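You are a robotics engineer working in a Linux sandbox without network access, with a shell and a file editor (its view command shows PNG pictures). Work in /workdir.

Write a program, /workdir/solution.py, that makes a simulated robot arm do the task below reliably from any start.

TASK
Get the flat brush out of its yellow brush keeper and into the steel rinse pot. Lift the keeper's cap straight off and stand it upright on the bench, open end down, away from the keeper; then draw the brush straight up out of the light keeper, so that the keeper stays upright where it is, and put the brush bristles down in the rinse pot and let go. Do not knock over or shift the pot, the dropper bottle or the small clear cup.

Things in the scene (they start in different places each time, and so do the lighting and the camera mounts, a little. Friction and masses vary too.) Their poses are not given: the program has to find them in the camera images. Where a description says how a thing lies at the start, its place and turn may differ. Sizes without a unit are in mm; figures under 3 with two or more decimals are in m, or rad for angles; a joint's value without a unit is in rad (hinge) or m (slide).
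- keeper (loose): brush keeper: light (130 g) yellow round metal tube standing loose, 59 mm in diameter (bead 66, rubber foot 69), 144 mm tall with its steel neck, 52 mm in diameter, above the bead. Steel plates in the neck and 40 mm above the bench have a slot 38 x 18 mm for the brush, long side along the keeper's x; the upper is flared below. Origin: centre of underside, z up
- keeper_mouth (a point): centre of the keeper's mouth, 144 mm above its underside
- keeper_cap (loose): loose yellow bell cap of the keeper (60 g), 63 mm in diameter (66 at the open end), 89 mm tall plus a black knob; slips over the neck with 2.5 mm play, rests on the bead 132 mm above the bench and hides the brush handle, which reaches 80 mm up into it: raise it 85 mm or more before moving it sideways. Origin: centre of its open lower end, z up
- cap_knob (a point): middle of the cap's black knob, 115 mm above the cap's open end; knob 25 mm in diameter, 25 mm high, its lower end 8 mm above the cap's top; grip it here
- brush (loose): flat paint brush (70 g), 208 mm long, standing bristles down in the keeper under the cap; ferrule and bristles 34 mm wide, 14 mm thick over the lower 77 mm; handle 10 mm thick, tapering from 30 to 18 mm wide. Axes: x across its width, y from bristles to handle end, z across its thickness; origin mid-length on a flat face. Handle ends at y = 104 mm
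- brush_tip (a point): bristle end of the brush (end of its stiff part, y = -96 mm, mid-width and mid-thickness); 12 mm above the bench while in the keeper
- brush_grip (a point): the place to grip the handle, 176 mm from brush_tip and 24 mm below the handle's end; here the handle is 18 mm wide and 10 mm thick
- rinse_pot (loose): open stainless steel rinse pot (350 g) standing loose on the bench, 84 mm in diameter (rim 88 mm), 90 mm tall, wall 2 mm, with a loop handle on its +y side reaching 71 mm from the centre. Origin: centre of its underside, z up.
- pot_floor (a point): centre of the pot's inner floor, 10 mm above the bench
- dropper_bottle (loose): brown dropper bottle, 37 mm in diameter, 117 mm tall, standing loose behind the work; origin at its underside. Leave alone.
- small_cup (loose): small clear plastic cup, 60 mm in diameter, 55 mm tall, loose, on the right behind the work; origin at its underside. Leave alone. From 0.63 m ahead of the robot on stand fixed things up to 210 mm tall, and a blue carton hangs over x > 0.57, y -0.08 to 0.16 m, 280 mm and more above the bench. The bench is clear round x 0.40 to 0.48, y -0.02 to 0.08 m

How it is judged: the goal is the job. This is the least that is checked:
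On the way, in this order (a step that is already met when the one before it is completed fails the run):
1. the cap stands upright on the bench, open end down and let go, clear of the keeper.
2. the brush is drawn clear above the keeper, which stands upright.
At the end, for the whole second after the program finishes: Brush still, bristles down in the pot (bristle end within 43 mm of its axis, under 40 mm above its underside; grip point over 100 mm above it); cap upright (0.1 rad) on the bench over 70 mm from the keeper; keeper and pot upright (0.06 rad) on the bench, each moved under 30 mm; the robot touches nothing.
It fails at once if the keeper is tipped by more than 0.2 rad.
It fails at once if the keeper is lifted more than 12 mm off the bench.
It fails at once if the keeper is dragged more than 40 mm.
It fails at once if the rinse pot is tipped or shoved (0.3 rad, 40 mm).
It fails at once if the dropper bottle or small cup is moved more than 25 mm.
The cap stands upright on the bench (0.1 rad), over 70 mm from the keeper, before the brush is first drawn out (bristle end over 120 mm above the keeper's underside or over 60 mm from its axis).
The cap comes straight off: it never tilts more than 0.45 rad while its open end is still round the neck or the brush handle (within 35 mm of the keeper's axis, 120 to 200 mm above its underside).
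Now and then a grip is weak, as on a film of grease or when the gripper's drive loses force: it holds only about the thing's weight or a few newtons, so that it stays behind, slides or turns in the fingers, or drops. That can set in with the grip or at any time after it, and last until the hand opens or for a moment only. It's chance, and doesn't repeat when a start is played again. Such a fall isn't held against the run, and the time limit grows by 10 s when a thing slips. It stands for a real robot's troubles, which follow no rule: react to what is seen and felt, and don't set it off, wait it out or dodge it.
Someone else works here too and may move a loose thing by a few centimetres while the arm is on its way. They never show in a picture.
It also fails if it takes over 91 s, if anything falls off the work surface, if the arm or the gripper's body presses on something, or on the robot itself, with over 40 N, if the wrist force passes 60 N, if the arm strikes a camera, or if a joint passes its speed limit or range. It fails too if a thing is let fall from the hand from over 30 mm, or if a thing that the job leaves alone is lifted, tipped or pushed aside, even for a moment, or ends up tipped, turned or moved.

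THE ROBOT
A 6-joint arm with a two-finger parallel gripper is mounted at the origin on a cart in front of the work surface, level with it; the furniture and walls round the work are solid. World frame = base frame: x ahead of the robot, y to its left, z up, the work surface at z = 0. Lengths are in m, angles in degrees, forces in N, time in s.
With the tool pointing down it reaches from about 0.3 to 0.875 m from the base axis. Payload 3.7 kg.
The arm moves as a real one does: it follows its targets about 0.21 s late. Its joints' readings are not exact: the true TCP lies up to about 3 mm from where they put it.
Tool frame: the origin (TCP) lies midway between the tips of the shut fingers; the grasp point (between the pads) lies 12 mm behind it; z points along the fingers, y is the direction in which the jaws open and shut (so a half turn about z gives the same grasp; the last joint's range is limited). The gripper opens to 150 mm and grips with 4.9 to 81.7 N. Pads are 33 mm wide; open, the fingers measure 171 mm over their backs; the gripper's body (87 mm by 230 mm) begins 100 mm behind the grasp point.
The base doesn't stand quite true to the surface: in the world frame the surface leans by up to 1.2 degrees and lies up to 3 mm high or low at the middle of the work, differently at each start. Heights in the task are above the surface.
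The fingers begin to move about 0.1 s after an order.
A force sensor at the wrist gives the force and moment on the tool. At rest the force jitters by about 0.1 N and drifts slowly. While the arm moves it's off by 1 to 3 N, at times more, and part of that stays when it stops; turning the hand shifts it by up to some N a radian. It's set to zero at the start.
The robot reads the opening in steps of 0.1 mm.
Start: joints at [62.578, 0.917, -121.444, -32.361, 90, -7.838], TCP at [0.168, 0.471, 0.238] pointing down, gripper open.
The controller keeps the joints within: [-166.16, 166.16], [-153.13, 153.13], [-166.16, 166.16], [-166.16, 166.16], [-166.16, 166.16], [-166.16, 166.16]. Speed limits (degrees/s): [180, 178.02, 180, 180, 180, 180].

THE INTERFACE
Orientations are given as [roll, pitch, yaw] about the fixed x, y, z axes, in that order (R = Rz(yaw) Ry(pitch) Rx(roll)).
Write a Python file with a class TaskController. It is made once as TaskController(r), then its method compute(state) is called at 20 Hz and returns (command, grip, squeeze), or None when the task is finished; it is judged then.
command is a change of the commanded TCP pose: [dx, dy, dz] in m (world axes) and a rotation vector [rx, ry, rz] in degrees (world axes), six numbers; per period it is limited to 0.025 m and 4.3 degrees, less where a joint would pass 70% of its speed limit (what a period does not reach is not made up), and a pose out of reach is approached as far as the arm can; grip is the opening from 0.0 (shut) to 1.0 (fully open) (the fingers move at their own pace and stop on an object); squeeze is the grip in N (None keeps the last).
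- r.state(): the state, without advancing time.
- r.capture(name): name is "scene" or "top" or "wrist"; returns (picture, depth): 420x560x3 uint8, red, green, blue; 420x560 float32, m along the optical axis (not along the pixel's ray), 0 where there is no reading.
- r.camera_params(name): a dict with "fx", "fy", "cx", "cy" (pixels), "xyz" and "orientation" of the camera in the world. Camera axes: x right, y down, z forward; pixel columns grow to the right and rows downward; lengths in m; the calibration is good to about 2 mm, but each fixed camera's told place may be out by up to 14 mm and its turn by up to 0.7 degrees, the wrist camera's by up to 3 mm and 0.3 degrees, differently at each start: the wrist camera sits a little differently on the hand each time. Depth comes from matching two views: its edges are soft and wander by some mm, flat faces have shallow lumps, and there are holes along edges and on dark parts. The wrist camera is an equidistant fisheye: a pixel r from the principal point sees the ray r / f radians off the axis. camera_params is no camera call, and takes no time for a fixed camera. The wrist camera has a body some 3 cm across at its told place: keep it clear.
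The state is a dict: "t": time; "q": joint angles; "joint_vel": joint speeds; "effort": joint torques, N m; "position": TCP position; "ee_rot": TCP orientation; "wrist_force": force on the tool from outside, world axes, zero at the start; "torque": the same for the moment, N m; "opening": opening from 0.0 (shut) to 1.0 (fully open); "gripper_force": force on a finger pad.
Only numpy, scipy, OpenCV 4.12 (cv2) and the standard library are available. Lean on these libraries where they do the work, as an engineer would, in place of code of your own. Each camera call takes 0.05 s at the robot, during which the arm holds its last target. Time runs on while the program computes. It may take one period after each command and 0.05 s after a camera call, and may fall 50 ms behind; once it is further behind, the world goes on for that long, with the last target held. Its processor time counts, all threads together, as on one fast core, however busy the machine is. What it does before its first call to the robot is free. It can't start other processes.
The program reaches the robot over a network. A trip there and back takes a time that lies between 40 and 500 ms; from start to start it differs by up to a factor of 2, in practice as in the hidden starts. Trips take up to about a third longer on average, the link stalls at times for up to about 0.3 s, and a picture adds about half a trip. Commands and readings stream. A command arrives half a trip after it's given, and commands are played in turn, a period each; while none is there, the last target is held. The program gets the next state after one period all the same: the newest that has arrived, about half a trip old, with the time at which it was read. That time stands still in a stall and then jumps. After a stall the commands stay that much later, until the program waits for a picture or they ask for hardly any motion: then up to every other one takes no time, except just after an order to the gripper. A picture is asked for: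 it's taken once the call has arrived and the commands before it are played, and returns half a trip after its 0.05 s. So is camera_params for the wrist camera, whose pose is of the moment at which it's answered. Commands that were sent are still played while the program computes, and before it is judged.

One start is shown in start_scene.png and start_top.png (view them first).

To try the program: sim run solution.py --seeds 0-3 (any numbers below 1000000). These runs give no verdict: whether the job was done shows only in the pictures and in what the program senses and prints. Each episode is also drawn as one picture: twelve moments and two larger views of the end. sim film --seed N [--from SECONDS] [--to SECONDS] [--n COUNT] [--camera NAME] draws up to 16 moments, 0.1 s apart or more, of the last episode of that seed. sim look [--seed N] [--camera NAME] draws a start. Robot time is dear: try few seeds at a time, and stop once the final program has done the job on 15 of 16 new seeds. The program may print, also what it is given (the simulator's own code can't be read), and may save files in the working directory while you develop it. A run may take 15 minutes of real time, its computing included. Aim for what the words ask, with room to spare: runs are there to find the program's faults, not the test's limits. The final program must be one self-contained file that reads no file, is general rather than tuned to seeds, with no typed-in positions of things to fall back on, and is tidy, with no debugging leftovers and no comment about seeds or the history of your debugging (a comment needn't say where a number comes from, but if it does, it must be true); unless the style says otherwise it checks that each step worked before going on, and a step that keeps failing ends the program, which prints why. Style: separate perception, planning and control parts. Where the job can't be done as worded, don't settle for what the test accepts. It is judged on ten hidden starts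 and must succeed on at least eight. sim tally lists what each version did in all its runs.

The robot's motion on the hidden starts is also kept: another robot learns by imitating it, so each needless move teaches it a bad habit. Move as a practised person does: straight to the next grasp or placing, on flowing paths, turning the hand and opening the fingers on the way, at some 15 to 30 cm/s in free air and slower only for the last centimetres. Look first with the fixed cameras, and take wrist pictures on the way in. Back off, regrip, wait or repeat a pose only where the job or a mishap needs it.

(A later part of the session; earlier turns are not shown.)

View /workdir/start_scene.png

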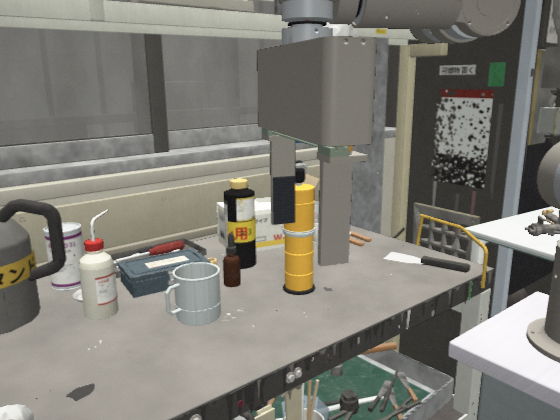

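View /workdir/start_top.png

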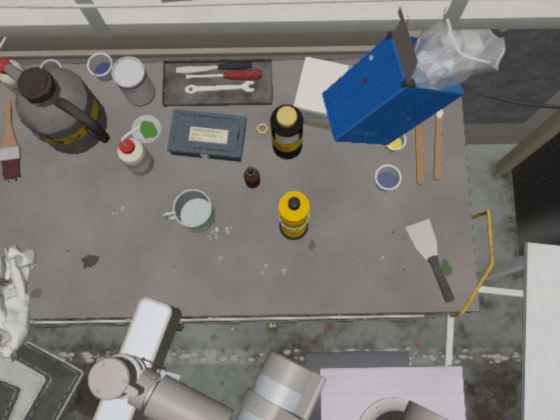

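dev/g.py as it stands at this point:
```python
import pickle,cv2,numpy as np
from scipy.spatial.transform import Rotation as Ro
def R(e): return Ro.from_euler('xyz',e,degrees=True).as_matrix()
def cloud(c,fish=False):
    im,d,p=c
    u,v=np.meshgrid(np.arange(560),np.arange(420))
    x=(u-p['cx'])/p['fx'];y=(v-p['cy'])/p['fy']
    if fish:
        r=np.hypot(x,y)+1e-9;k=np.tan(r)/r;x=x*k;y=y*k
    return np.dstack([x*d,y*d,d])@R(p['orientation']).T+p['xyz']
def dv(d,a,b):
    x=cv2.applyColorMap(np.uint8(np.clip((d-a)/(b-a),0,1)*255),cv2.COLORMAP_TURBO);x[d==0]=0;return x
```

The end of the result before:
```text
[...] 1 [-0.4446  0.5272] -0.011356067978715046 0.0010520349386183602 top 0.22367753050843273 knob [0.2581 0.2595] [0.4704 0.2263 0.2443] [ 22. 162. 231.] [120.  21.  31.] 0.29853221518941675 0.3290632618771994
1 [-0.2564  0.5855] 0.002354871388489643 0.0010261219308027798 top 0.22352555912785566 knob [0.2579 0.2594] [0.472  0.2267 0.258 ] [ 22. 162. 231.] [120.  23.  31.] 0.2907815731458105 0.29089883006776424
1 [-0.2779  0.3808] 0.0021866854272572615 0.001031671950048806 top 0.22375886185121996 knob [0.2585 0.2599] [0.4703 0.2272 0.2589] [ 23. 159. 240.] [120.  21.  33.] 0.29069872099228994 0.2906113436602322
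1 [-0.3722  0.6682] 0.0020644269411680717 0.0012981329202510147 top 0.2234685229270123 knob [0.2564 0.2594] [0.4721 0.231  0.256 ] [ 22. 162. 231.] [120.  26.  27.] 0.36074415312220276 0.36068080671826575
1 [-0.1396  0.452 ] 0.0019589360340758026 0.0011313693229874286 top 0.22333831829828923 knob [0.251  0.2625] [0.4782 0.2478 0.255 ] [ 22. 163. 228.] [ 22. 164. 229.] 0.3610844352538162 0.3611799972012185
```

```bash
cd /workdir; cat > solution.py <<'E'
"""Uncap the brush keeper, draw the brush out and stand it in the rinse pot."""
import cv2
import numpy as np
from scipy.ndimage import map_coordinates
from scipy.spatial.transform import Rotation

cv2.setNumThreads(1)

PERIOD = 0.05
UP = np.array([0.0, 0.0, 1.0])
WORK_X, WORK_Y = (0.30, 0.62), (-0.15, 0.62)

MAX_OPENING = 0.150
GRASP_DEPTH = 0.012
CAP_RADIUS, CAP_TOP, CAP_SEAT = 0.0315, 0.091, 0.132
KNOB_HEIGHT, KNOB_WIDTH = 0.115, 0.025
POT_RIM, POT_HEIGHT, POT_FLOOR = 0.043, 0.090, 0.010


def euler(angles):
    return Rotation.from_euler("xyz", angles, degrees=True)


def unit(v):
    return v / np.linalg.norm(v, axis=-1, keepdims=True)


def at(xy, z):
    return np.array([xy[0], xy[1], z])


def hand_down(yaw):
    return euler([180.0, 0.0, yaw])


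class Lens:
    def __init__(self, params, fisheye):
        self.focal = np.array([params["fx"], params["fy"]])
        self.centre = np.array([params["cx"], params["cy"]])
        self.fisheye = fisheye
        pixels = np.dstack(np.meshgrid(np.arange(560), np.arange(420)))
        self.rays = self.ray(pixels).astype(np.float32)

    def ray(self, pixel):
        xy = (pixel - self.centre) / self.focal
        if self.fisheye:
            angle = np.hypot(xy[..., :1], xy[..., 1:]) + 1e-9
            xy = xy * np.tan(angle) / angle
        return np.concatenate([xy, np.ones_like(xy[..., :1])], axis=-1)

    def pixel(self, point):
        xy, z = point[..., :2], point[..., 2:]
        if self.fisheye:
            r = np.hypot(xy[..., :1], xy[..., 1:]) + 1e-9
            return self.centre + self.focal * xy * np.arctan2(r, z) / r
        return self.centre + self.focal * xy / z


class Bench:
    def __init__(self, slope=(0.0, 0.0), level=0.0):
        self.pivot = np.array([np.mean(WORK_X), np.mean(WORK_Y), 0.0])
        self.origin = self.pivot + level * UP
        self.tilt = Rotation.from_rotvec([slope[1], -slope[0], 0.0])

    def from_world(self, position, rotation):
        back = self.tilt.inv()
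        return back.apply(position - self.origin) + self.pivot, back * rotation

    def to_world(self, position, rotation):
        return self.tilt.apply(position - self.pivot) + self.origin, self.tilt * rotation


def in_work_area(points):
    x, y = points[..., 0], points[..., 1]
    return (x > WORK_X[0]) & (x < WORK_X[1]) & (y > WORK_Y[0]) & (y < WORK_Y[1])


def fit_bench(lens, depth, position, rotation):
    z = depth[::4, ::4]
    points = rotation.apply(lens.rays[::4, ::4][z > 0] * z[z > 0, None]) + position
    points = points[in_work_area(points) & (np.abs(points[:, 2]) < 0.05)]
    if len(points) < 300:
        return None
    design = np.c_[points[:, :2] - Bench().pivot[:2], np.ones(len(points))]
    plane = np.array([0.0, 0.0, np.median(points[:, 2])])
    for band in (0.015, 0.008, 0.005, 0.004):
        flat = np.abs(design @ plane - points[:, 2]) < band
        plane = np.linalg.lstsq(design[flat], points[flat, 2], rcond=None)[0]
    return Bench(plane[:2], plane[2])


class View:
    def __init__(self, lens, picture, depth, position, rotation):
        self.lens, self.picture, self.depth = lens, picture, depth
        self.eye, self.axes = position, rotation.as_matrix()
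        transform = np.c_[self.axes, self.eye]
        self.points = cv2.transform(lens.rays * depth[..., None], transform)
        self.height = np.where(depth > 0, self.points[..., 2], np.nan)
        hsv = cv2.cvtColor(picture, cv2.COLOR_RGB2HSV)
        self.yellow = cv2.inRange(hsv, (17, 110, 90), (35, 255, 255)) > 0

    def pixel(self, points):
        return self.lens.pixel((points - self.eye) @ self.axes)

    def on_level(self, pixels, z):
        ray = self.lens.ray(pixels) @ self.axes.T
        return self.eye + ray * (z - self.eye[2]) / ray[..., 2:]


def sample(image, pixels):
    return map_coordinates(image, [pixels[..., 1], pixels[..., 0]], order=1, mode="nearest")


def log_grey(picture):
    grey = cv2.cvtColor(picture, cv2.COLOR_RGB2GRAY).astype(np.float32)
    return cv2.GaussianBlur(np.log(grey + 10), (0, 0), 0.7)


def grid(step, count, dimensions):
    ticks = step * np.arange(-count, count + 1)
    return np.stack(np.meshgrid(*[ticks] * dimensions), axis=-1).reshape(-1, dimensions)


def calibrate_mount(lens, picture, position, rotation, opening):
    half, thickness, tip, heel = 0.0153, 0.0021, -0.002, -0.0635
    axes = rotation.as_matrix()
    outline, normals = [], []
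    for side in (-1, 1):
        face = side * (opening / 2 + 0.0007)
        back = face + side * thickness
        middle = lens.pixel((np.array([0, face, (tip + heel) / 2]) - position) @ axes)
        for a, b in (((-half, face, tip), (half, face, tip)), ((-half, face, tip), (-half, face, heel)),
                     ((half, back, tip), (half, back, heel)), ((-half, back, heel), (half, back, heel))):
            edge = np.linspace(a, b, 14)[1:-1]
            pixels = lens.pixel((edge - position) @ axes)
            normal = unit(np.gradient(pixels, axis=0)[:, ::-1] * [1, -1])
            outline.append(edge)
            normals.append(normal * np.sign(np.sum((pixels - middle) * normal, axis=1, keepdims=True)))
    outline, normals, grey = np.vstack(outline), np.vstack(normals), log_grey(picture)
    for shifts in (grid(0.001, 4, 3), grid(0.00025, 3, 3)):
        pixels = lens.pixel((outline - (position + shifts)[:, None]) @ axes)
        contrast = np.tanh(2 * (sample(grey, pixels + normals) - sample(grey, pixels - normals))).mean(axis=1)
        position = position + shifts[np.argmax(contrast)]
    return position


def largest_blob(mask):
    count, labels, stats, _ = cv2.connectedComponentsWithStats(mask.astype(np.uint8))
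    if count < 2:
        return None
    return labels == 1 + np.argmax(stats[1:, cv2.CC_STAT_AREA])


def find_cap_roughly(view):
    top = largest_blob(view.yellow & in_work_area(view.points)
                       & (np.abs(view.height - CAP_SEAT - CAP_TOP) < 0.025))
    return None if top is None else np.median(view.points[top], axis=0)[:2]


def find_knob(view, near):
    """Centre of the knob of an upright cap"""
    close = np.linalg.norm(view.points[..., :2] - near[:2].astype(np.float32), axis=-1) < 0.11
    lid = largest_blob(view.yellow & close & (np.abs(view.height - (near[2] - KNOB_HEIGHT + CAP_TOP)) < 0.015))
    if lid is None or lid.sum() < 300:
        return None
    hull = cv2.convexHull(cv2.findNonZero(lid.astype(np.uint8)))
    inside = cv2.fillConvexPoly(np.zeros(lid.shape, np.uint8), hull, 1) > 0
    knob = largest_blob(cv2.morphologyEx((inside & ~view.yellow).astype(np.uint8), cv2.MORPH_OPEN, np.ones((5, 5))))
    if knob is None:
        return None
    z = np.median(view.height[lid]) - CAP_TOP + KNOB_HEIGHT
    return view.on_level(np.argwhere(knob).mean(axis=0)[::-1], z)


CELL = 0.004


def cell_of(xy):
    return np.floor((np.asarray(xy)[..., :2] - (WORK_X[0] - 0.1, WORK_Y[0] - 0.1)) / CELL).astype(int)


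MAP_SHAPE = tuple(cell_of((WORK_X[1] + 0.1, WORK_Y[1] + 0.1)))
MAP_XY = (np.moveaxis(np.indices(MAP_SHAPE), 0, -1) + 0.5) * CELL + (WORK_X[0] - 0.1, WORK_Y[0] - 0.1)


def occupancy(view, low, high):
    cells = cell_of(view.points[(view.height > low) & (view.height < high)])
    cells = cells[np.all((cells >= 0) & (cells < MAP_SHAPE), axis=1)]
    taken = np.zeros(MAP_SHAPE, np.float32)
    taken[cells[:, 0], cells[:, 1]] = 1
    return taken


def find_pot(view, near=None):
    r = np.linalg.norm(grid(CELL, 18, 2), axis=1).reshape(37, 37)
    wall, inside, outside = np.abs(r - 0.040) < 0.005, r < 0.020, np.abs(r - 0.064) < 0.008
    kernel = wall / wall.sum() - inside / inside.sum() - outside / outside.sum()
    score = cv2.filter2D(occupancy(view, 0.025, POT_HEIGHT + 0.01), -1, kernel)
    allowed = in_work_area(MAP_XY)
    if near is not None:
        allowed &= np.linalg.norm(MAP_XY - near, axis=-1) < 0.10
    score[~allowed] = -1
    centre = MAP_XY[np.unravel_index(np.argmax(score), MAP_SHAPE)]
    angles = np.linspace(0, 2 * np.pi, 48, endpoint=False)
    spokes = np.c_[np.cos(angles), np.sin(angles), 0 * angles]
    centres = np.c_[centre + grid(0.0015, 9, 2), np.full(19 ** 2, POT_HEIGHT)]
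    grey = log_grey(view.picture)
    inner, rim, outer = (sample(grey, view.pixel(centres[:, None] + (POT_RIM + d) * spokes)) for d in (-0.004, 0, 0.004))
    ridge = np.tanh(5 * (rim - np.maximum(inner, outer))).mean(axis=1)
    print("pot", centre, score.max(), centres[np.argmax(ridge)], ridge.max())
    return centres[np.argmax(ridge), :2]


def choose_cap_spot(view, keeper, pot):
    free = cv2.morphologyEx(occupancy(view, -0.012, 0.012), cv2.MORPH_CLOSE, np.ones((3, 3)))
    free[occupancy(view, 0.02, 0.5) > 0] = 0
    room = cv2.distanceTransform(free.astype(np.uint8), cv2.DIST_L2, 5) * CELL
    to_keeper = np.linalg.norm(MAP_XY - keeper, axis=-1)
    to_pot = np.linalg.norm(MAP_XY - pot, axis=-1)
    reach = np.linalg.norm(MAP_XY, axis=-1)
    cost = (to_keeper + 5 * np.maximum(0.14 - to_keeper, 0) + 5 * np.maximum(0.17 - to_pot, 0)
            + 5 * np.maximum(0.10 - room, 0) + 5 * np.maximum(0.40 - reach, 0))
    cost[~in_work_area(MAP_XY)] = np.inf
    return MAP_XY[np.unravel_index(np.argmin(cost), MAP_SHAPE)]


class Stroke:
    def __init__(self, shift, turn, speed):
        cruise = max(np.linalg.norm(shift) / speed, np.degrees(np.linalg.norm(turn)) / 72.0, 0.1)
        self.ramp = min(0.3, max(cruise, 0.15))
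        self.cruise = max(cruise, self.ramp)
        self.shift, self.turn, self.clock = shift, turn, 0.0

    @property
    def time_left(self):
        return self.cruise + self.ramp - self.clock

    def progress(self):
        def run(t):
            u = np.clip(t / self.ramp, 0, 1)
            return self.ramp * (u ** 3 - u ** 4 / 2) + max(t - self.ramp, 0)
        return (run(self.clock) - run(self.clock - self.cruise)) / self.cruise


class Arm:
    def __init__(self, state):
        self.state = state
        self.bench = Bench()
        self.base = self.sent = self.goal = (np.array(state["position"]), euler(state["ee_rot"]))
        self.strokes = []
        self.opening, self.squeeze = MAX_OPENING, 20.0

    def pose(self):
        return self.bench.from_world(self.state["position"], euler(self.state["ee_rot"]))

    def target(self):
        return self.bench.from_world(*self.goal)

    def move(self, position, rotation=None, speed=0.27):
        goal = self.bench.to_world(position, self.target()[1] if rotation is None else rotation)
        self.strokes.append(Stroke(goal[0] - self.goal[0], (goal[1] * self.goal[1].inv()).as_rotvec(), speed))
        self.goal = goal

    def time_left(self):
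        return max([stroke.time_left for stroke in self.strokes], default=0.0)

    def command(self):
        position, rotation = self.base
        for stroke in self.strokes:
            stroke.clock += PERIOD
            position = position + stroke.shift * stroke.progress()
            rotation = Rotation.from_rotvec(stroke.turn * stroke.progress()) * rotation
        if self.time_left() <= 0:
            self.base, self.strokes = self.goal, []
        shift, turn = position - self.sent[0], (rotation * self.sent[1].inv()).as_rotvec(degrees=True)
        share = 1 / max(1, np.linalg.norm(shift) / 0.02, np.linalg.norm(turn) / 4.2)
        shift, turn = share * shift, share * turn
        self.sent = (self.sent[0] + shift, Rotation.from_rotvec(turn, degrees=True) * self.sent[1])
        return np.r_[shift, turn], self.opening / MAX_OPENING, self.squeeze

    def run(self, overlap=0.0):
        while self.time_left() > overlap:
            yield

    def settle(self, tolerance=0.0015):
        yield from self.run()
        for _ in range(20):
            if np.linalg.norm(self.state["position"] - self.goal[0]) < tolerance:
                return
            yield

    def gap(self):
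        return self.state["opening"] * MAX_OPENING

    def grip(self):
        self.opening = 0.0
        for _ in range(40):
            yield
            if self.state["gripper_force"] > 0.5 * self.squeeze or self.gap() < 0.002:
                break

    def release(self, opening):
        held, self.opening = self.gap(), opening
        for _ in range(40):
            yield
            if self.gap() > held + 0.006:
                break


class Cameras:
    def __init__(self, robot, arm):
        self.robot, self.arm = robot, arm
        self.top_params = robot.camera_params("top")
        self.top_lens = Lens(self.top_params, False)
        params = robot.camera_params("wrist")
        self.wrist_lens = Lens(params, True)
        state = robot.state()
        back = euler(state["ee_rot"]).inv()
        self.mount_turn = back * euler(params["orientation"])
        told = back.apply(params["xyz"] - state["position"])
        self.mount = calibrate_mount(self.wrist_lens, robot.capture("wrist")[0], told, self.mount_turn, arm.gap())
        print("mount", (self.mount - told) * 1000)

    def top(self):
        picture, depth = self.robot.capture("top")
        pose = np.array(self.top_params["xyz"]), euler(self.top_params["orientation"])
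        return View(self.top_lens, picture, depth, *fit_bench(self.top_lens, depth, *pose).from_world(*pose))

    def wrist(self):
        before = self.robot.state()
        picture, depth = self.robot.capture("wrist")
        after = self.arm.state = self.robot.state()
        share = 0.65
        start = euler(before["ee_rot"])
        hand = Rotation.from_rotvec(share * (euler(after["ee_rot"]) * start.inv()).as_rotvec()) * start
        position = before["position"] + share * (after["position"] - before["position"])
        pose = position + hand.apply(self.mount), hand * self.mount_turn
        bench = fit_bench(self.wrist_lens, depth, *pose)
        self.arm.bench = bench
        print("bench", bench.tilt.as_rotvec(degrees=True), bench.origin[2], after["t"])
        return View(self.wrist_lens, picture, depth, *bench.from_world(*pose))


class TaskController:
    def __init__(self, robot):
        self.arm = Arm(robot.state())
        self.cameras = Cameras(robot, self.arm)
        self.script = self.job()

    def compute(self, state):
        self.arm.state = state
        try:
            next(self.script)
        except StopIteration:
            return None
        return self.arm.command()

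    def job(self):
        arm, cam = self.arm, self.cameras
        view = cam.top()
        keeper, pot = find_cap_roughly(view), find_pot(view)
        spot = choose_cap_spot(view, keeper, pot)
        print(keeper, pot, spot)
        arm.opening = 0.066
        hand = hand_down(60)
        arm.move(at(arm.pose()[0], 0.31), speed=0.15)
        arm.move(at(keeper, 0.31), hand)
        yield from arm.run(0.1)
        knob = find_knob(cam.wrist(), at(keeper, CAP_SEAT + KNOB_HEIGHT))
        print(knob)
        arm.move(at(knob, 0.31), hand, 0.15)
        yield from arm.run(0.25)
        arm.move(knob - GRASP_DEPTH * UP, hand, 0.12)
        yield from arm.settle(0.004)
        knob2 = find_knob(cam.wrist(), knob)
        print(knob2, arm.pose()[0])
        arm.move(knob2 - GRASP_DEPTH * UP, hand, 0.12)
        yield from arm.settle()
        yield from arm.grip()
        print(arm.gap(), arm.state["t"])
        cam.wrist()
        z = knob[2] - GRASP_DEPTH
        arm.move(at(knob2, z + 0.11), speed=0.15)
        yield from arm.run(0.2)
        arm.move(at(spot, z + 0.11))
        yield from arm.run(0.2)
        cam.wrist()
        arm.move(at(spot, z - CAP_SEAT + 0.02))
        yield from arm.run(0.2)
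        arm.move(at(spot, z - CAP_SEAT + 0.001), speed=0.05)
        yield from arm.settle()
        print(arm.gap(), arm.state["wrist_force"])
        yield from arm.release(0.05)
        arm.move(at(spot, 0.27))
        yield from arm.run(0.2)
        cam.wrist()
        arm.move(at(knob2, 0.27))
        yield from arm.settle()
        cam.wrist(); cam.top(); cam.robot.capture("scene")
        arm.move(at(knob2, 0.23), hand_down(0))
        yield from arm.settle()
        cam.wrist()
E
cat > dev/wrap.py <<'E'
import pickle, os, numpy as np, time
np.set_printoptions(precision=4,suppress=True,linewidth=200)
M={'__name__':'sol'}
exec(compile(open('/workdir/solution.py').read(),'solution.py','exec'),M)
class TaskController(M['TaskController']):
    def __init__(s,r):
        s.log=[];s.views=[];s.tag=f"{int(time.time())%100000}_{os.urandom(2).hex()}"
        V=M['View'];oi=V.__init__
        def init(v,lens,pic,dep,pos,rot,*a,**k):
            oi(v,lens,pic,dep,pos,rot,*a,**k)
            s.views.append(dict(focal=lens.focal,centre=lens.centre,fish=lens.fisheye,pic=pic,dep=dep,pos=pos,rot=rot.as_quat(),state=r.state(),args=a,kw=k))
        V.__init__=init
        print('log',s.tag)
        super().__init__(r)
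    def compute(s,st):
        try: o=super().compute(st)
        except Exception:
            import traceback;print(traceback.format_exc());o=None
        s.log.append((st,s.arm.sent[0].copy(),s.arm.opening))
        if o is None or st['t']>88 and not hasattr(s,'d'):
            s.d=1;pickle.dump((s.log,s.views),open(f'/workdir/dev/logs/{s.tag}.pkl','wb'))
        return o
E
mkdir -p dev/logs; sim run dev/wrap.py --seeds 0-3
```

```text
seed 0: ran (15.03 s)
  peaks (forces smoothed over 0.04 s; joint_speed as a share of its limit): {'wrist_N': 1.74, 'joint_speed': 0.4}
  printed:
    log 17336_ceee
    mount [ 1.25 -1.5  -0.75]
    pot [0.486 0.476] 0.7580357 [0.483  0.4655 0.09  ] -0.056198362
    [0.4663 0.2297] [0.483  0.4655] [0.39  0.112]
    bench [0.508  0.2926 0.    ] 0.0001858690316913162 2.35
    [0.4719 0.2236 0.2475]
    bench [0.5051 0.3062 0.    ] 0.0009987789179119085 3.75
    [0.4689 0.2253 0.2474] [0.4724 0.2241 0.2364]
    0.024592 4.8083
    bench [0.5287 0.2774 0.    ] 0.0005869352297769416 5.0333
    bench [0.5218 0.2798 0.    ] 0.00011933749226293545 6.7417
    0.024592 [ 0.1142 -0.0503 -0.7289]
    bench [0.5422 0.2024 0.    ] 0.003937299280017303 9.9667
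    bench [0.5152 0.2995 0.    ] 0.0003718721871963787 11.4167
    bench [0.6385 0.1308 0.    ] 0.0006331041394111135 13.6917
seed 1: ran (14.45 s)
  peaks (forces smoothed over 0.04 s; joint_speed as a share of its limit): {'wrist_N': 1.75, 'joint_speed': 0.4}
  printed:
    log 17336_bb42
    mount [ 1.    1.25 -1.25]
    pot [0.398 0.3  ] 0.6256858 [0.407  0.3045 0.09  ] -0.05717245
    [0.4352 0.4764] [0.407  0.3045] [0.37  0.616]
    bench [-0.268   0.9584  0.    ] 0.0008069987718192298 1.8083
    [0.452  0.4657 0.2466]
    bench [-0.323   1.0056  0.    ] 0.0012471995129559469 3.25
    [0.4482 0.4652 0.2467] [0.4521 0.4658 0.2357]
    0.024592 4.2917
    bench [-0.3168  1.0147  0.    ] 0.0009621996221553563 4.4833
    bench [-0.2928  0.9693  0.    ] 0.0010543515135797953 6.2583
    0.024592 [ 0.157   0.1037 -0.607 ]
    bench [-0.2464  0.9371  0.    ] 0.006956021943692219 9.4
    bench [-0.2712  1.0032  0.    ] 0.0008094550339407241 10.975
    bench [-0.2284  1.0181  0.    ] 0.0005750109358360796 13.1083
seed 2: stopped at 7.36 s: the arm or the gripper's body pressed on something with over 40 N (gripper body/arm wrist3 on blue_carton_c1) (7.36 s)
  peaks (forces smoothed over 0.04 s; joint_speed as a share of its limit): {'wrist_N': 50.74, 'joint_speed': 0.3}
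  printed:
    log 17336_d312
    mount [ 2.   -1.25 -2.  ]
    pot [0.542 0.42 ] 0.7461735 [0.542 0.426 0.09 ] -0.04639328
    [0.4858 0.2318] [0.542 0.426] [0.478 0.092]
    bench [ 0.5525 -0.2819  0.    ] 0.0006435575162276087 2.3167
    [0.4883 0.2259 0.2459]
    bench [ 0.5455 -0.2848  0.    ] 0.0006311499335665046 3.7167
    [0.4858 0.2271 0.2458] [0.4888 0.2264 0.2356]
    0.024476 4.725
    bench [ 0.5513 -0.2847  0.    ] 0.00030194893744385325 4.925
    bench [ 0.5338 -0.255   0.    ] 0.0005100555489092138 6.6167
seed 3: ran (15.5 s)
  peaks (forces smoothed over 0.04 s; joint_speed as a share of its limit): {'wrist_N': 1.66, 'joint_speed': 0.4}
  printed:
    log 17335_851d
    mount [-0.25 -0.75 -0.5 ]
    pot [0.454 0.244] 0.6267857 [0.466 0.241 0.09 ] -0.057748318
    [0.4883 0.3816] [0.466 0.241] [0.426 0.508]
    bench [ 0.0568 -1.03    0.    ] -0.0063620324871190926 2.2417
    [0.5011 0.3935 0.248 ]
    bench [ 0.0673 -1.0003  0.    ] -0.00522355381366842 3.675
    [0.5001 0.3938 0.248 ] [0.5013 0.3943 0.2366]
    0.024592 4.5417
    bench [ 0.0956 -0.9981  0.    ] -0.0057975876059650246 4.7917
    bench [ 0.0974 -1.0103  0.    ] -0.006264064415274559 6.55
    0.024592 [-0.0162 -0.0571 -0.9263]
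    bench [ 0.1676 -1.1106  0.    ] -7.65380667697383e-05 10.0167
    bench [ 0.0701 -1.0038  0.    ] -0.005830031886894932 11.6667
    bench [ 0.234  -1.0218  0.    ] -0.006153244401731232 14.1333
seed 0 drawn, picture: /workdir/pics/film_12_0.png
seed 1 drawn, picture: /workdir/pics/film_12_1.png
seed 2 drawn, picture: /workdir/pics/film_12_2.png
seed 3 drawn, picture: /workdir/pics/film_12_3.png
4 run
```

```bash
cd /workdir/dev; cat > lv.py <<'E'
import sys,glob;sys.path.insert(0,'/workdir')
from g import *
import solution as S
np.set_printoptions(precision=4,suppress=True,linewidth=200)
def load(tag):
    log,vs=pickle.load(open(glob.glob(f'/workdir/dev/logs/*{tag}*.pkl')[0],'rb'));out=[];L={}
    for v in vs:
        k=tuple(v['focal'])
        if k not in L:L[k]=S.Lens(dict(fx=k[0],fy=k[1],cx=v['centre'][0],cy=v['centre'][1]),v['fish'])
        w=S.View(L[k],v['pic'],v['dep'],v['pos'],Ro.from_quat(v['rot']),*v.get('args',()),**v.get('kw',{}));w.state=v['state'];out.append(w)
    return log,out
E
cat > v.py <<'E'
from lv import *
rows=[];rows2=[]
for t in('ceee','bb42','851d'):
    log,V=load(t)
    rows.append(np.hstack([V[i].picture[40:340,100:500] for i in(2,3,4,5)]))
    z=lambda a:cv2.resize(a[140:290,230:380],None,fx=2.8,fy=2.8,interpolation=cv2.INTER_CUBIC)
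    rows2.append(np.hstack([z(V[6].picture[...,::-1]),z(dv(np.nan_to_num(V[6].height),.12,.24)),z(V[8].picture[...,::-1]),z(dv(np.nan_to_num(V[8].height),.12,.24))]))
cv2.imwrite('d.png',np.vstack(rows)[...,::-1]);cv2.imwrite('w.png',np.vstack(rows2))
E
python3 v.py
```

View /workdir/dev/d.png

View /workdir/dev/w.png

View /workdir/pics/film_12_2.png

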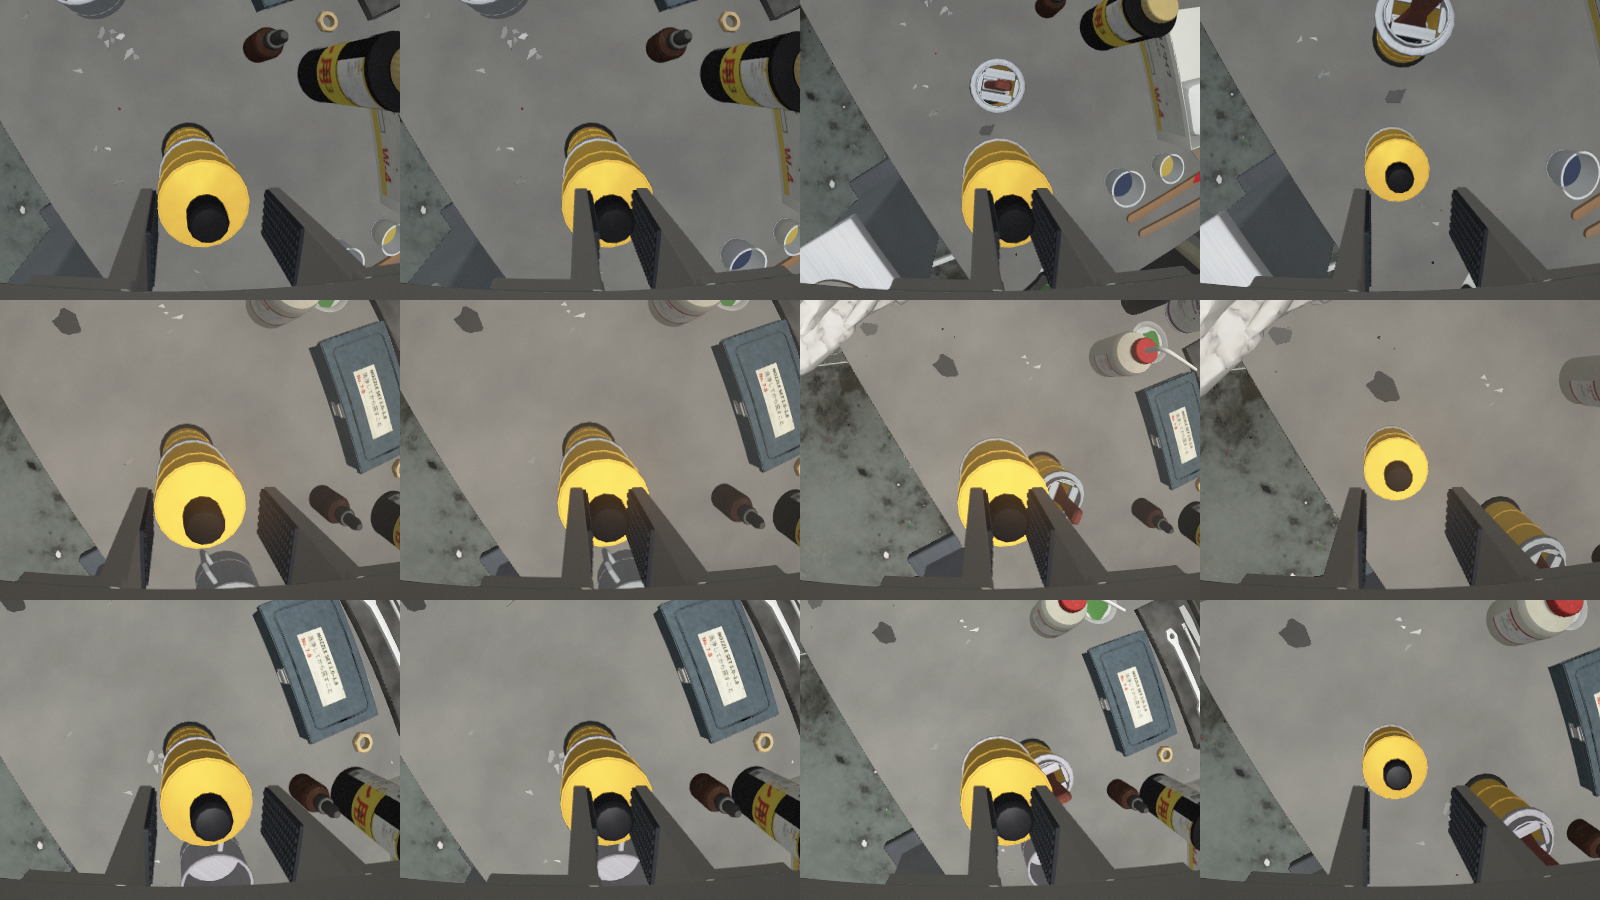

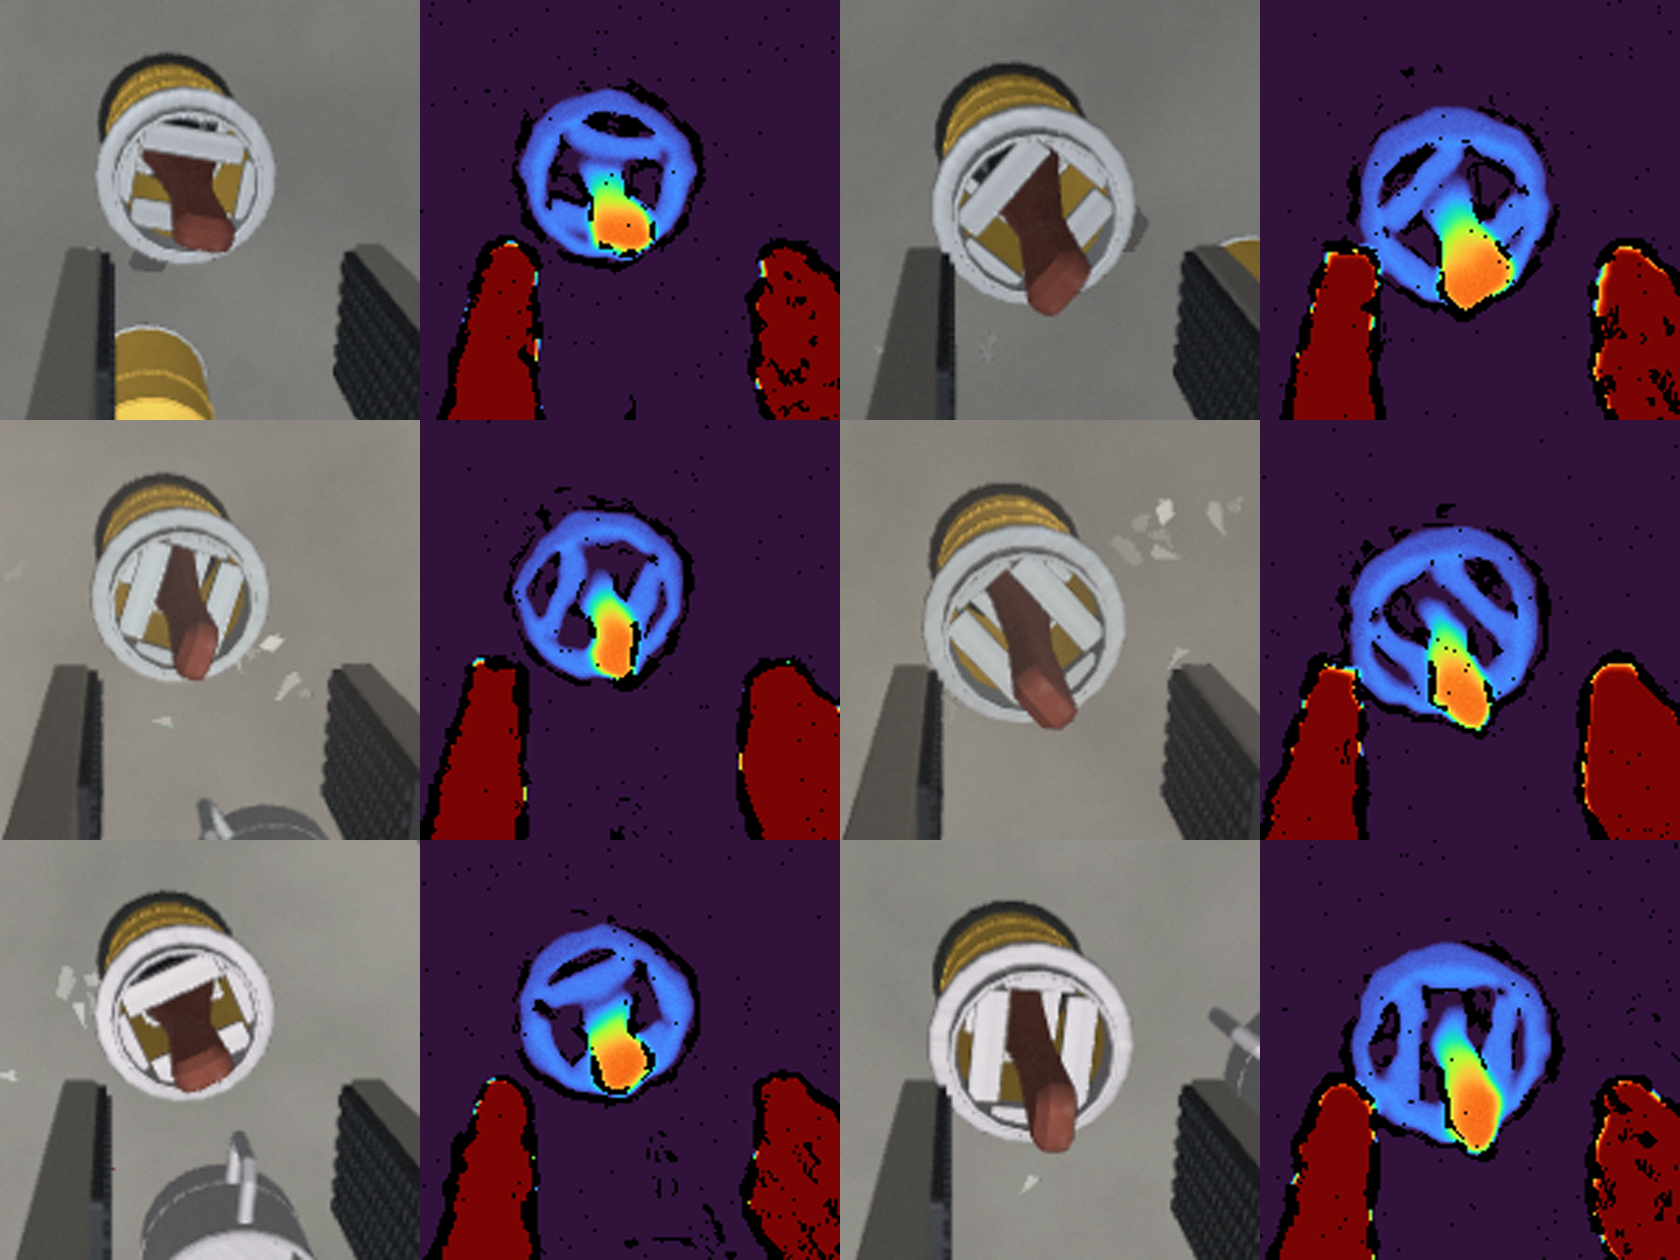

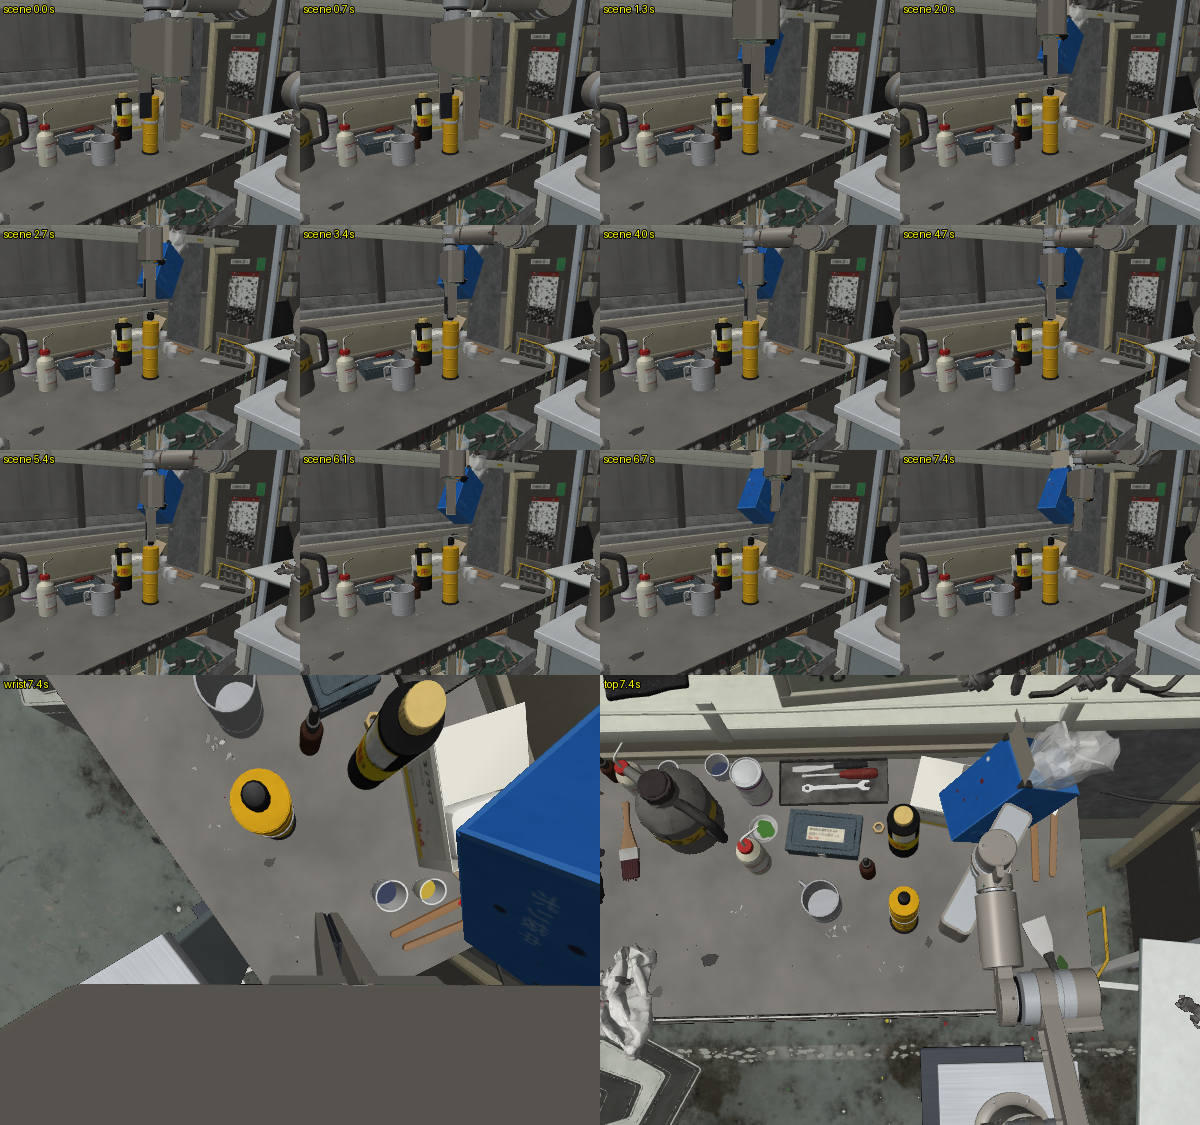

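```bash
cd /workdir/dev; cat > v.py <<'E'
from lv import *
rows=[];K={'ceee':((.469,.225),(.483,.4655)),'bb42':((.448,.465),(.42,.30)),'851d':((.5,.394),(.47,.25))}
def rect(v,c,z,r=.06,n=240):
    g=np.linspace(-r,r,n);X=np.dstack([c[0]-g[:,None]+0*g,c[1]-g+0*g[:,None],np.full((n,n),z)])
    return cv2.remap(v.picture,v.pixel(X).astype('f4'),None,cv2.INTER_CUBIC)
for t,(k,p) in K.items():
    log,V=load(t)
    for i,v in enumerate(V):
        h=cv2.cvtColor(v.picture,cv2.COLOR_RGB2HSV)
        b=(h[...,0]>100)&(h[...,0]<115)&(h[...,1]>170)&(v.height>.25)
        b=cv2.erode(b.astype('u1'),np.ones((3,3)))>0
        if b.sum()>100:
            P=v.points[b];print(t,i,[ (z,np.percentile(P[abs(P[:,2]-z)<.025][:,:2],[1,99],axis=0).round(3).ravel()) for z in(.3,.35,.4,.45,.5) if (abs(P[:,2]-z)<.025).sum()>10])
    for i in(6,8):
        v=V[i];h=cv2.cvtColor(v.picture,cv2.COLOR_RGB2HSV);m=(np.linalg.norm(v.points[...,:2]-k,axis=-1)<.02)&(v.height>.16)&(v.height<.22)
        print(np.percentile(h[m],[10,50,90],axis=0).T.ravel(),np.percentile(v.height[m],[80,90,98]))
    rows.append(np.hstack([rect(V[6],k,.14,.04),rect(V[8],k,.14,.04),rect(V[8],k,.21,.04),rect(V[0],p,.09,.07),rect(V[1],p,.09,.07),rect(V[8],p,.09,.07)]))
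    if t=='ceee':
        for st,p,o in log[50:100]:print(round(st['t'],2),p,st['position'],o,round(st['opening']*150,1),round(st['gripper_force'],1),st['wrist_force'].round(2))
cv2.imwrite('d.png',np.vstack(rows)[...,::-1])
E
python3 v.py
```

View /workdir/dev/d.png

```text
ceee 0 [(0.3, array([0.58 , 0.018, 0.593, 0.078])), (0.35, array([ 0.574, -0.004,  0.668,  0.144])), (0.4, array([ 0.574, -0.032,  0.673,  0.135])), (0.45, array([ 0.584, -0.055,  0.677,  0.106])), (0.5, array([ 0.595, -0.006,  0.689,  0.076]))]
ceee 4 [(0.3, array([0.569, 0.001, 0.586, 0.067])), (0.35, array([0.561, 0.003, 0.611, 0.141])), (0.4, array([0.564, 0.071, 0.594, 0.13 ]))]
ceee 7 [(0.3, array([0.581, 0.023, 0.588, 0.052])), (0.35, array([ 0.577, -0.041,  0.669,  0.144])), (0.4, array([ 0.577, -0.037,  0.673,  0.135])), (0.45, array([ 0.582, -0.058,  0.679,  0.103])), (0.5, array([ 0.595, -0.006,  0.69 ,  0.074]))]
[  4.    5.    6.  117.  129.  135.   65.   91.5 115. ] [0.2109 0.212  0.2129]
[  4.    5.    6.  111.1 130.  136.9  57.1  70.5 111. ] [0.2114 0.2123 0.2131]
3.18 [0.4731 0.2215 0.236 ] [0.4736 0.2219 0.2707] 0.066 66.0 0.0 [ 0.05 -0.27 -0.23]
3.24 [0.4731 0.2215 0.2356] [0.4735 0.2219 0.2638] 0.066 66.0 0.0 [ 0.43 -0.23  0.23]
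3.29 [0.4731 0.2215 0.2355] [0.4735 0.2219 0.2579] 0.066 66.0 0.0 [ 0.29 -0.05 -0.24]
3.34 [0.4731 0.2215 0.2355] [0.4733 0.2219 0.2523] 0.066 66.0 0.0 [ 0.27 -0.47 -0.55]
3.39 [0.4731 0.2215 0.2355] [0.4731 0.2218 0.2473] 0.066 66.0 0.0 [-0.21 -0.16 -0.21]
3.44 [0.4731 0.2215 0.2355] [0.4729 0.2217 0.2432] 0.066 66.0 0.0 [-0.04  0.   -0.25]
3.5 [0.4731 0.2215 0.2355] [0.4729 0.2217 0.2401] 0.066 66.0 0.0 [ 0.22  0.29 -0.78]
3.53 [0.473  0.2216 0.2356] [0.4729 0.2218 0.239 ] 0.066 66.0 0.0 [ 0.3   0.21 -0.8 ]
3.81 [0.4725 0.2219 0.2357] [0.4737 0.222  0.2371] 0.066 66.0 0.0 [ 0.09  0.01 -0.22]
3.86 [0.4716 0.2224 0.2359] [0.4736 0.222  0.2369] 0.066 66.0 0.0 [ 0.1   0.01 -0.03]
3.91 [0.4707 0.2229 0.2361] [0.4736 0.222  0.2368] 0.066 66.0 0.0 [ 0.19  0.1  -0.16]
3.96 [0.4703 0.2232 0.2362] [0.4736 0.222  0.2367] 0.066 66.0 0.0 [ 0.09  0.07 -0.03]
4.01 [0.4702 0.2232 0.2363] [0.4735 0.2219 0.2366] 0.066 66.0 0.0 [ 0.11  0.21 -0.05]
4.07 [0.4702 0.2232 0.2363] [0.4734 0.2219 0.2365] 0.066 66.0 0.0 [ 0.16 -0.01  0.31]
4.11 [0.4702 0.2232 0.2363] [0.4731 0.222  0.2363] 0.066 66.0 0.0 [ 0.26 -0.    0.12]
4.16 [0.4702 0.2232 0.2363] [0.4727 0.2222 0.236 ] 0.066 66.0 0.0 [ 0.26 -0.39 -0.19]
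4.2 [0.4702 0.2232 0.2363] [0.4723 0.2226 0.236 ] 0.066 66.0 0.0 [ 0.28 -0.01  0.02]
4.26 [0.4702 0.2232 0.2363] [0.4718 0.223  0.2362] 0.066 66.0 0.0 [ 0.32 -0.11  0.07]
4.31 [0.4702 0.2232 0.2363] [0.4714 0.2233 0.2365] 0.0 66.0 0.0 [ 0.28  0.12 -0.19]
4.36 [0.4702 0.2232 0.2363] [0.4712 0.2235 0.2367] 0.0 66.0 0.0 [ 0.12  0.08 -0.26]
4.41 [0.4702 0.2232 0.2363] [0.471  0.2236 0.2368] 0.0 66.0 0.0 [ 0.08  0.2  -0.1 ]
4.47 [0.4702 0.2232 0.2363] [0.4708 0.2236 0.2369] 0.0 66.0 0.0 [ 0.14  0.13 -0.32]
4.51 [0.4702 0.2232 0.2363] [0.4707 0.2237 0.2369] 0.0 66.0 0.0 [ 0.2  -0.02 -0.21]
4.56 [0.4702 0.2232 0.2363] [0.4706 0.2237 0.237 ] 0.0 64.0 0.0 [ 0.27  0.14 -0.18]
4.61 [0.4702 0.2232 0.2363] [0.4706 0.2237 0.237 ] 0.0 57.7 0.0 [ 0.13  0.05 -0.09]
4.66 [0.4702 0.2232 0.2363] [0.4705 0.2237 0.237 ] 0.0 49.6 0.0 [ 0.16 -0.04 -0.07]
4.71 [0.4702 0.2232 0.2363] [0.4705 0.2237 0.237 ] 0.0 41.1 0.0 [ 0.12 -0.03 -0.08]
4.77 [0.4702 0.2232 0.2363] [0.4705 0.2237 0.237 ] 0.0 30.9 0.0 [ 0.06 -0.07 -0.13]
4.81 [0.4702 0.2232 0.2365] [0.4705 0.2237 0.237 ] 0.0 24.6 20.1 [-0.26  0.71 -0.55]
5.08 [0.4702 0.2232 0.2377] [0.4704 0.2237 0.237 ] 0.0 24.6 20.0 [ 0.32 -0.04  0.05]
5.14 [0.4702 0.2232 0.2405] [0.4704 0.2237 0.237 ] 0.0 24.6 20.0 [ 0.27 -0.03 -0.04]
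5.19 [0.4702 0.2231 0.2452] [0.4704 0.2237 0.2369] 0.0 24.6 20.0 [ 0.32 -0.07  0.03]
5.23 [0.4702 0.2231 0.2515] [0.4704 0.2237 0.237 ] 0.0 24.6 20.0 [ 0.34 -0.1  -0.13]
5.28 [0.4702 0.223  0.2588] [0.4703 0.2237 0.237 ] 0.0 24.6 20.0 [ 0.38 -0.1  -0.14]
5.33 [0.4703 0.2229 0.2663] [0.47   0.2235 0.2369] 0.0 24.6 20.0 [ 0.4   0.06 -0.43]
5.38 [0.4703 0.2228 0.2738] [0.4694 0.2234 0.2372] 0.0 24.6 20.0 [ 0.37  0.17 -1.38]
5.43 [0.4703 0.2228 0.2813] [0.4691 0.2233 0.2388] 0.0 24.6 20.0 [ 0.42  0.05 -1.65]
5.49 [0.4704 0.2227 0.2888] [0.4692 0.2233 0.2426] 0.0 24.6 20.0 [ 0.36 -0.2  -1.19]
5.54 [0.4704 0.2226 0.2963] [0.4695 0.2234 0.2475] 0.0 24.6 20.0 [ 0.22  0.19 -0.69]
5.58 [0.4704 0.2225 0.3038] [0.4698 0.2235 0.2525] 0.0 24.6 20.0 [-0.17  0.07 -0.6 ]
5.63 [0.4704 0.2224 0.3113] [0.4701 0.2236 0.259 ] 0.0 24.6 20.0 [-0.46  0.44 -0.92]
5.68 [0.4705 0.2224 0.3188] [0.4703 0.2237 0.2659] 0.0 24.6 20.0 [ 0.6   0.52 -0.12]
5.74 [0.4705 0.2223 0.3263] [0.4704 0.2237 0.2743] 0.0 24.6 20.0 [ 0.48 -0.36 -0.04]
5.78 [0.4705 0.2222 0.3333] [0.4705 0.2237 0.2804] 0.0 24.6 20.0 [ 0.41 -0.8  -0.22]
5.83 [0.4706 0.2222 0.339 ] [0.4706 0.2237 0.2878] 0.0 24.6 20.0 [ 0.5  -0.47 -0.88]
5.88 [0.4704 0.2218 0.343 ] [0.4706 0.2237 0.2952] 0.0 24.6 20.0 [ 0.24 -0.63  0.07]
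5.93 [0.4691 0.2201 0.3452] [0.4706 0.2237 0.3027] 0.0 24.6 20.0 [ 0.96  0.3  -0.  ]
5.98 [0.4662 0.2159 0.3459] [0.4706 0.2237 0.3102] 0.0 24.6 20.0 [ 0.66  0.32 -0.13]
6.03 [0.4614 0.209  0.3459] [0.4707 0.2238 0.3176] 0.0 24.6 20.0 [ 0.31  0.05 -0.34]
6.09 [0.4549 0.1997 0.3458] [0.4708 0.2238 0.3259] 0.0 24.6 20.0 [ 0.45  0.51 -0.39]
bb42 0 [(0.3, array([0.571, 0.018, 0.597, 0.093])), (0.35, array([0.563, 0.021, 0.653, 0.168])), (0.4, array([ 0.564, -0.009,  0.658,  0.159])), (0.45, array([ 0.575, -0.03 ,  0.663,  0.125])), (0.5, array([0.582, 0.002, 0.677, 0.094]))]
bb42 7 [(0.3, array([0.569, 0.031, 0.583, 0.126])), (0.35, array([0.564, 0.015, 0.65 , 0.166])), (0.4, array([ 0.564, -0.018,  0.652,  0.159])), (0.45, array([ 0.574, -0.045,  0.662,  0.124])), (0.5, array([0.583, 0.005, 0.677, 0.094]))]
[  4.   5.   7.  73.  98. 121.  72. 101. 140.] [0.2107 0.2116 0.2125]
[  4.   5.   7.  84. 105. 125.  71.  97. 134.] [0.2109 0.2117 0.2124]
851d 0 [(0.3, array([0.582, 0.002, 0.639, 0.13 ])), (0.35, array([ 0.569, -0.012,  0.662,  0.135])), (0.4, array([ 0.572, -0.059,  0.67 ,  0.125])), (0.45, array([ 0.581, -0.074,  0.682,  0.097])), (0.5, array([ 0.591, -0.016,  0.685,  0.063]))]
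851d 7 [(0.3, array([0.578, 0.011, 0.586, 0.071])), (0.35, array([ 0.567, -0.02 ,  0.655,  0.137])), (0.4, array([ 0.571, -0.056,  0.669,  0.127])), (0.45, array([ 0.579, -0.078,  0.675,  0.093])), (0.5, array([ 0.59 , -0.02 ,  0.677,  0.063]))]
[  4.   5.   6. 117. 130. 136.  62.  78. 140.] [0.2116 0.2126 0.2137]
[  4.    5.    7.  106.4 130.  136.   59.   98.  142. ] [0.2117 0.2127 0.2136]
```

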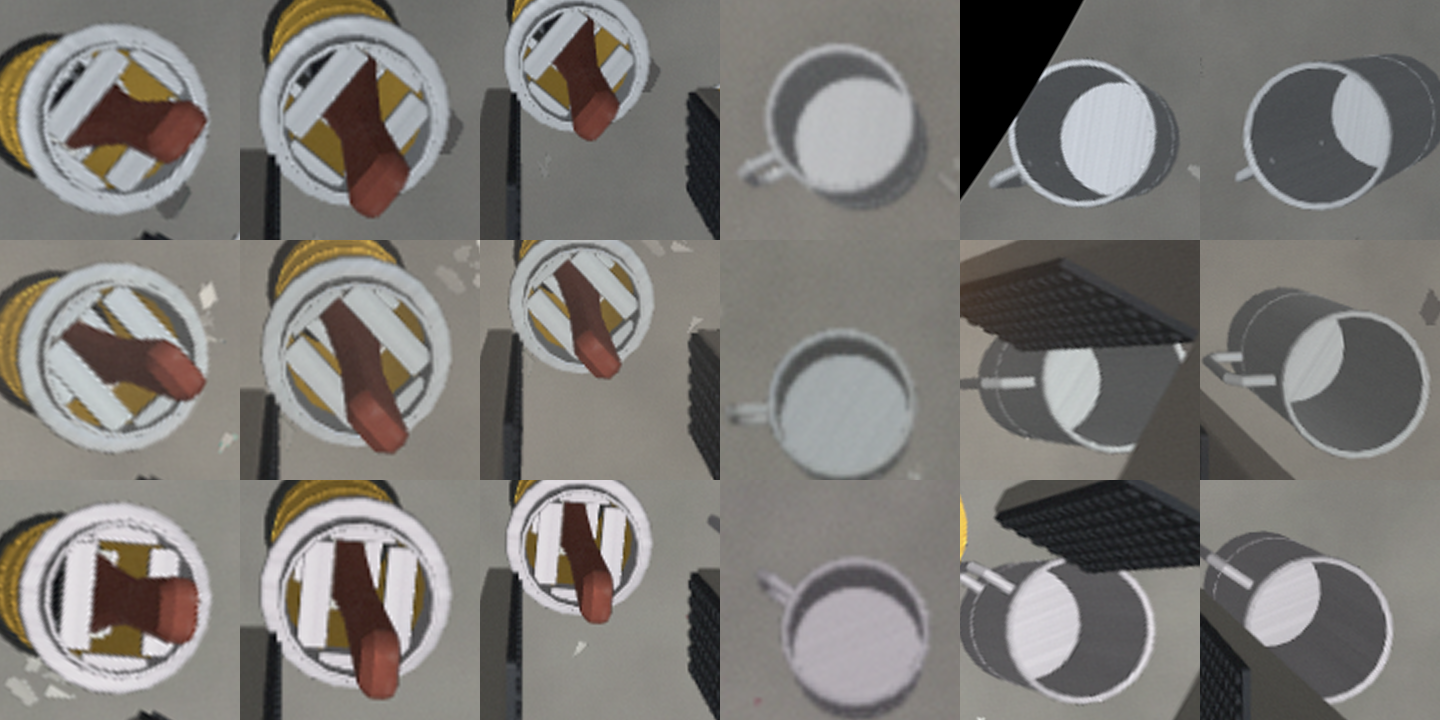

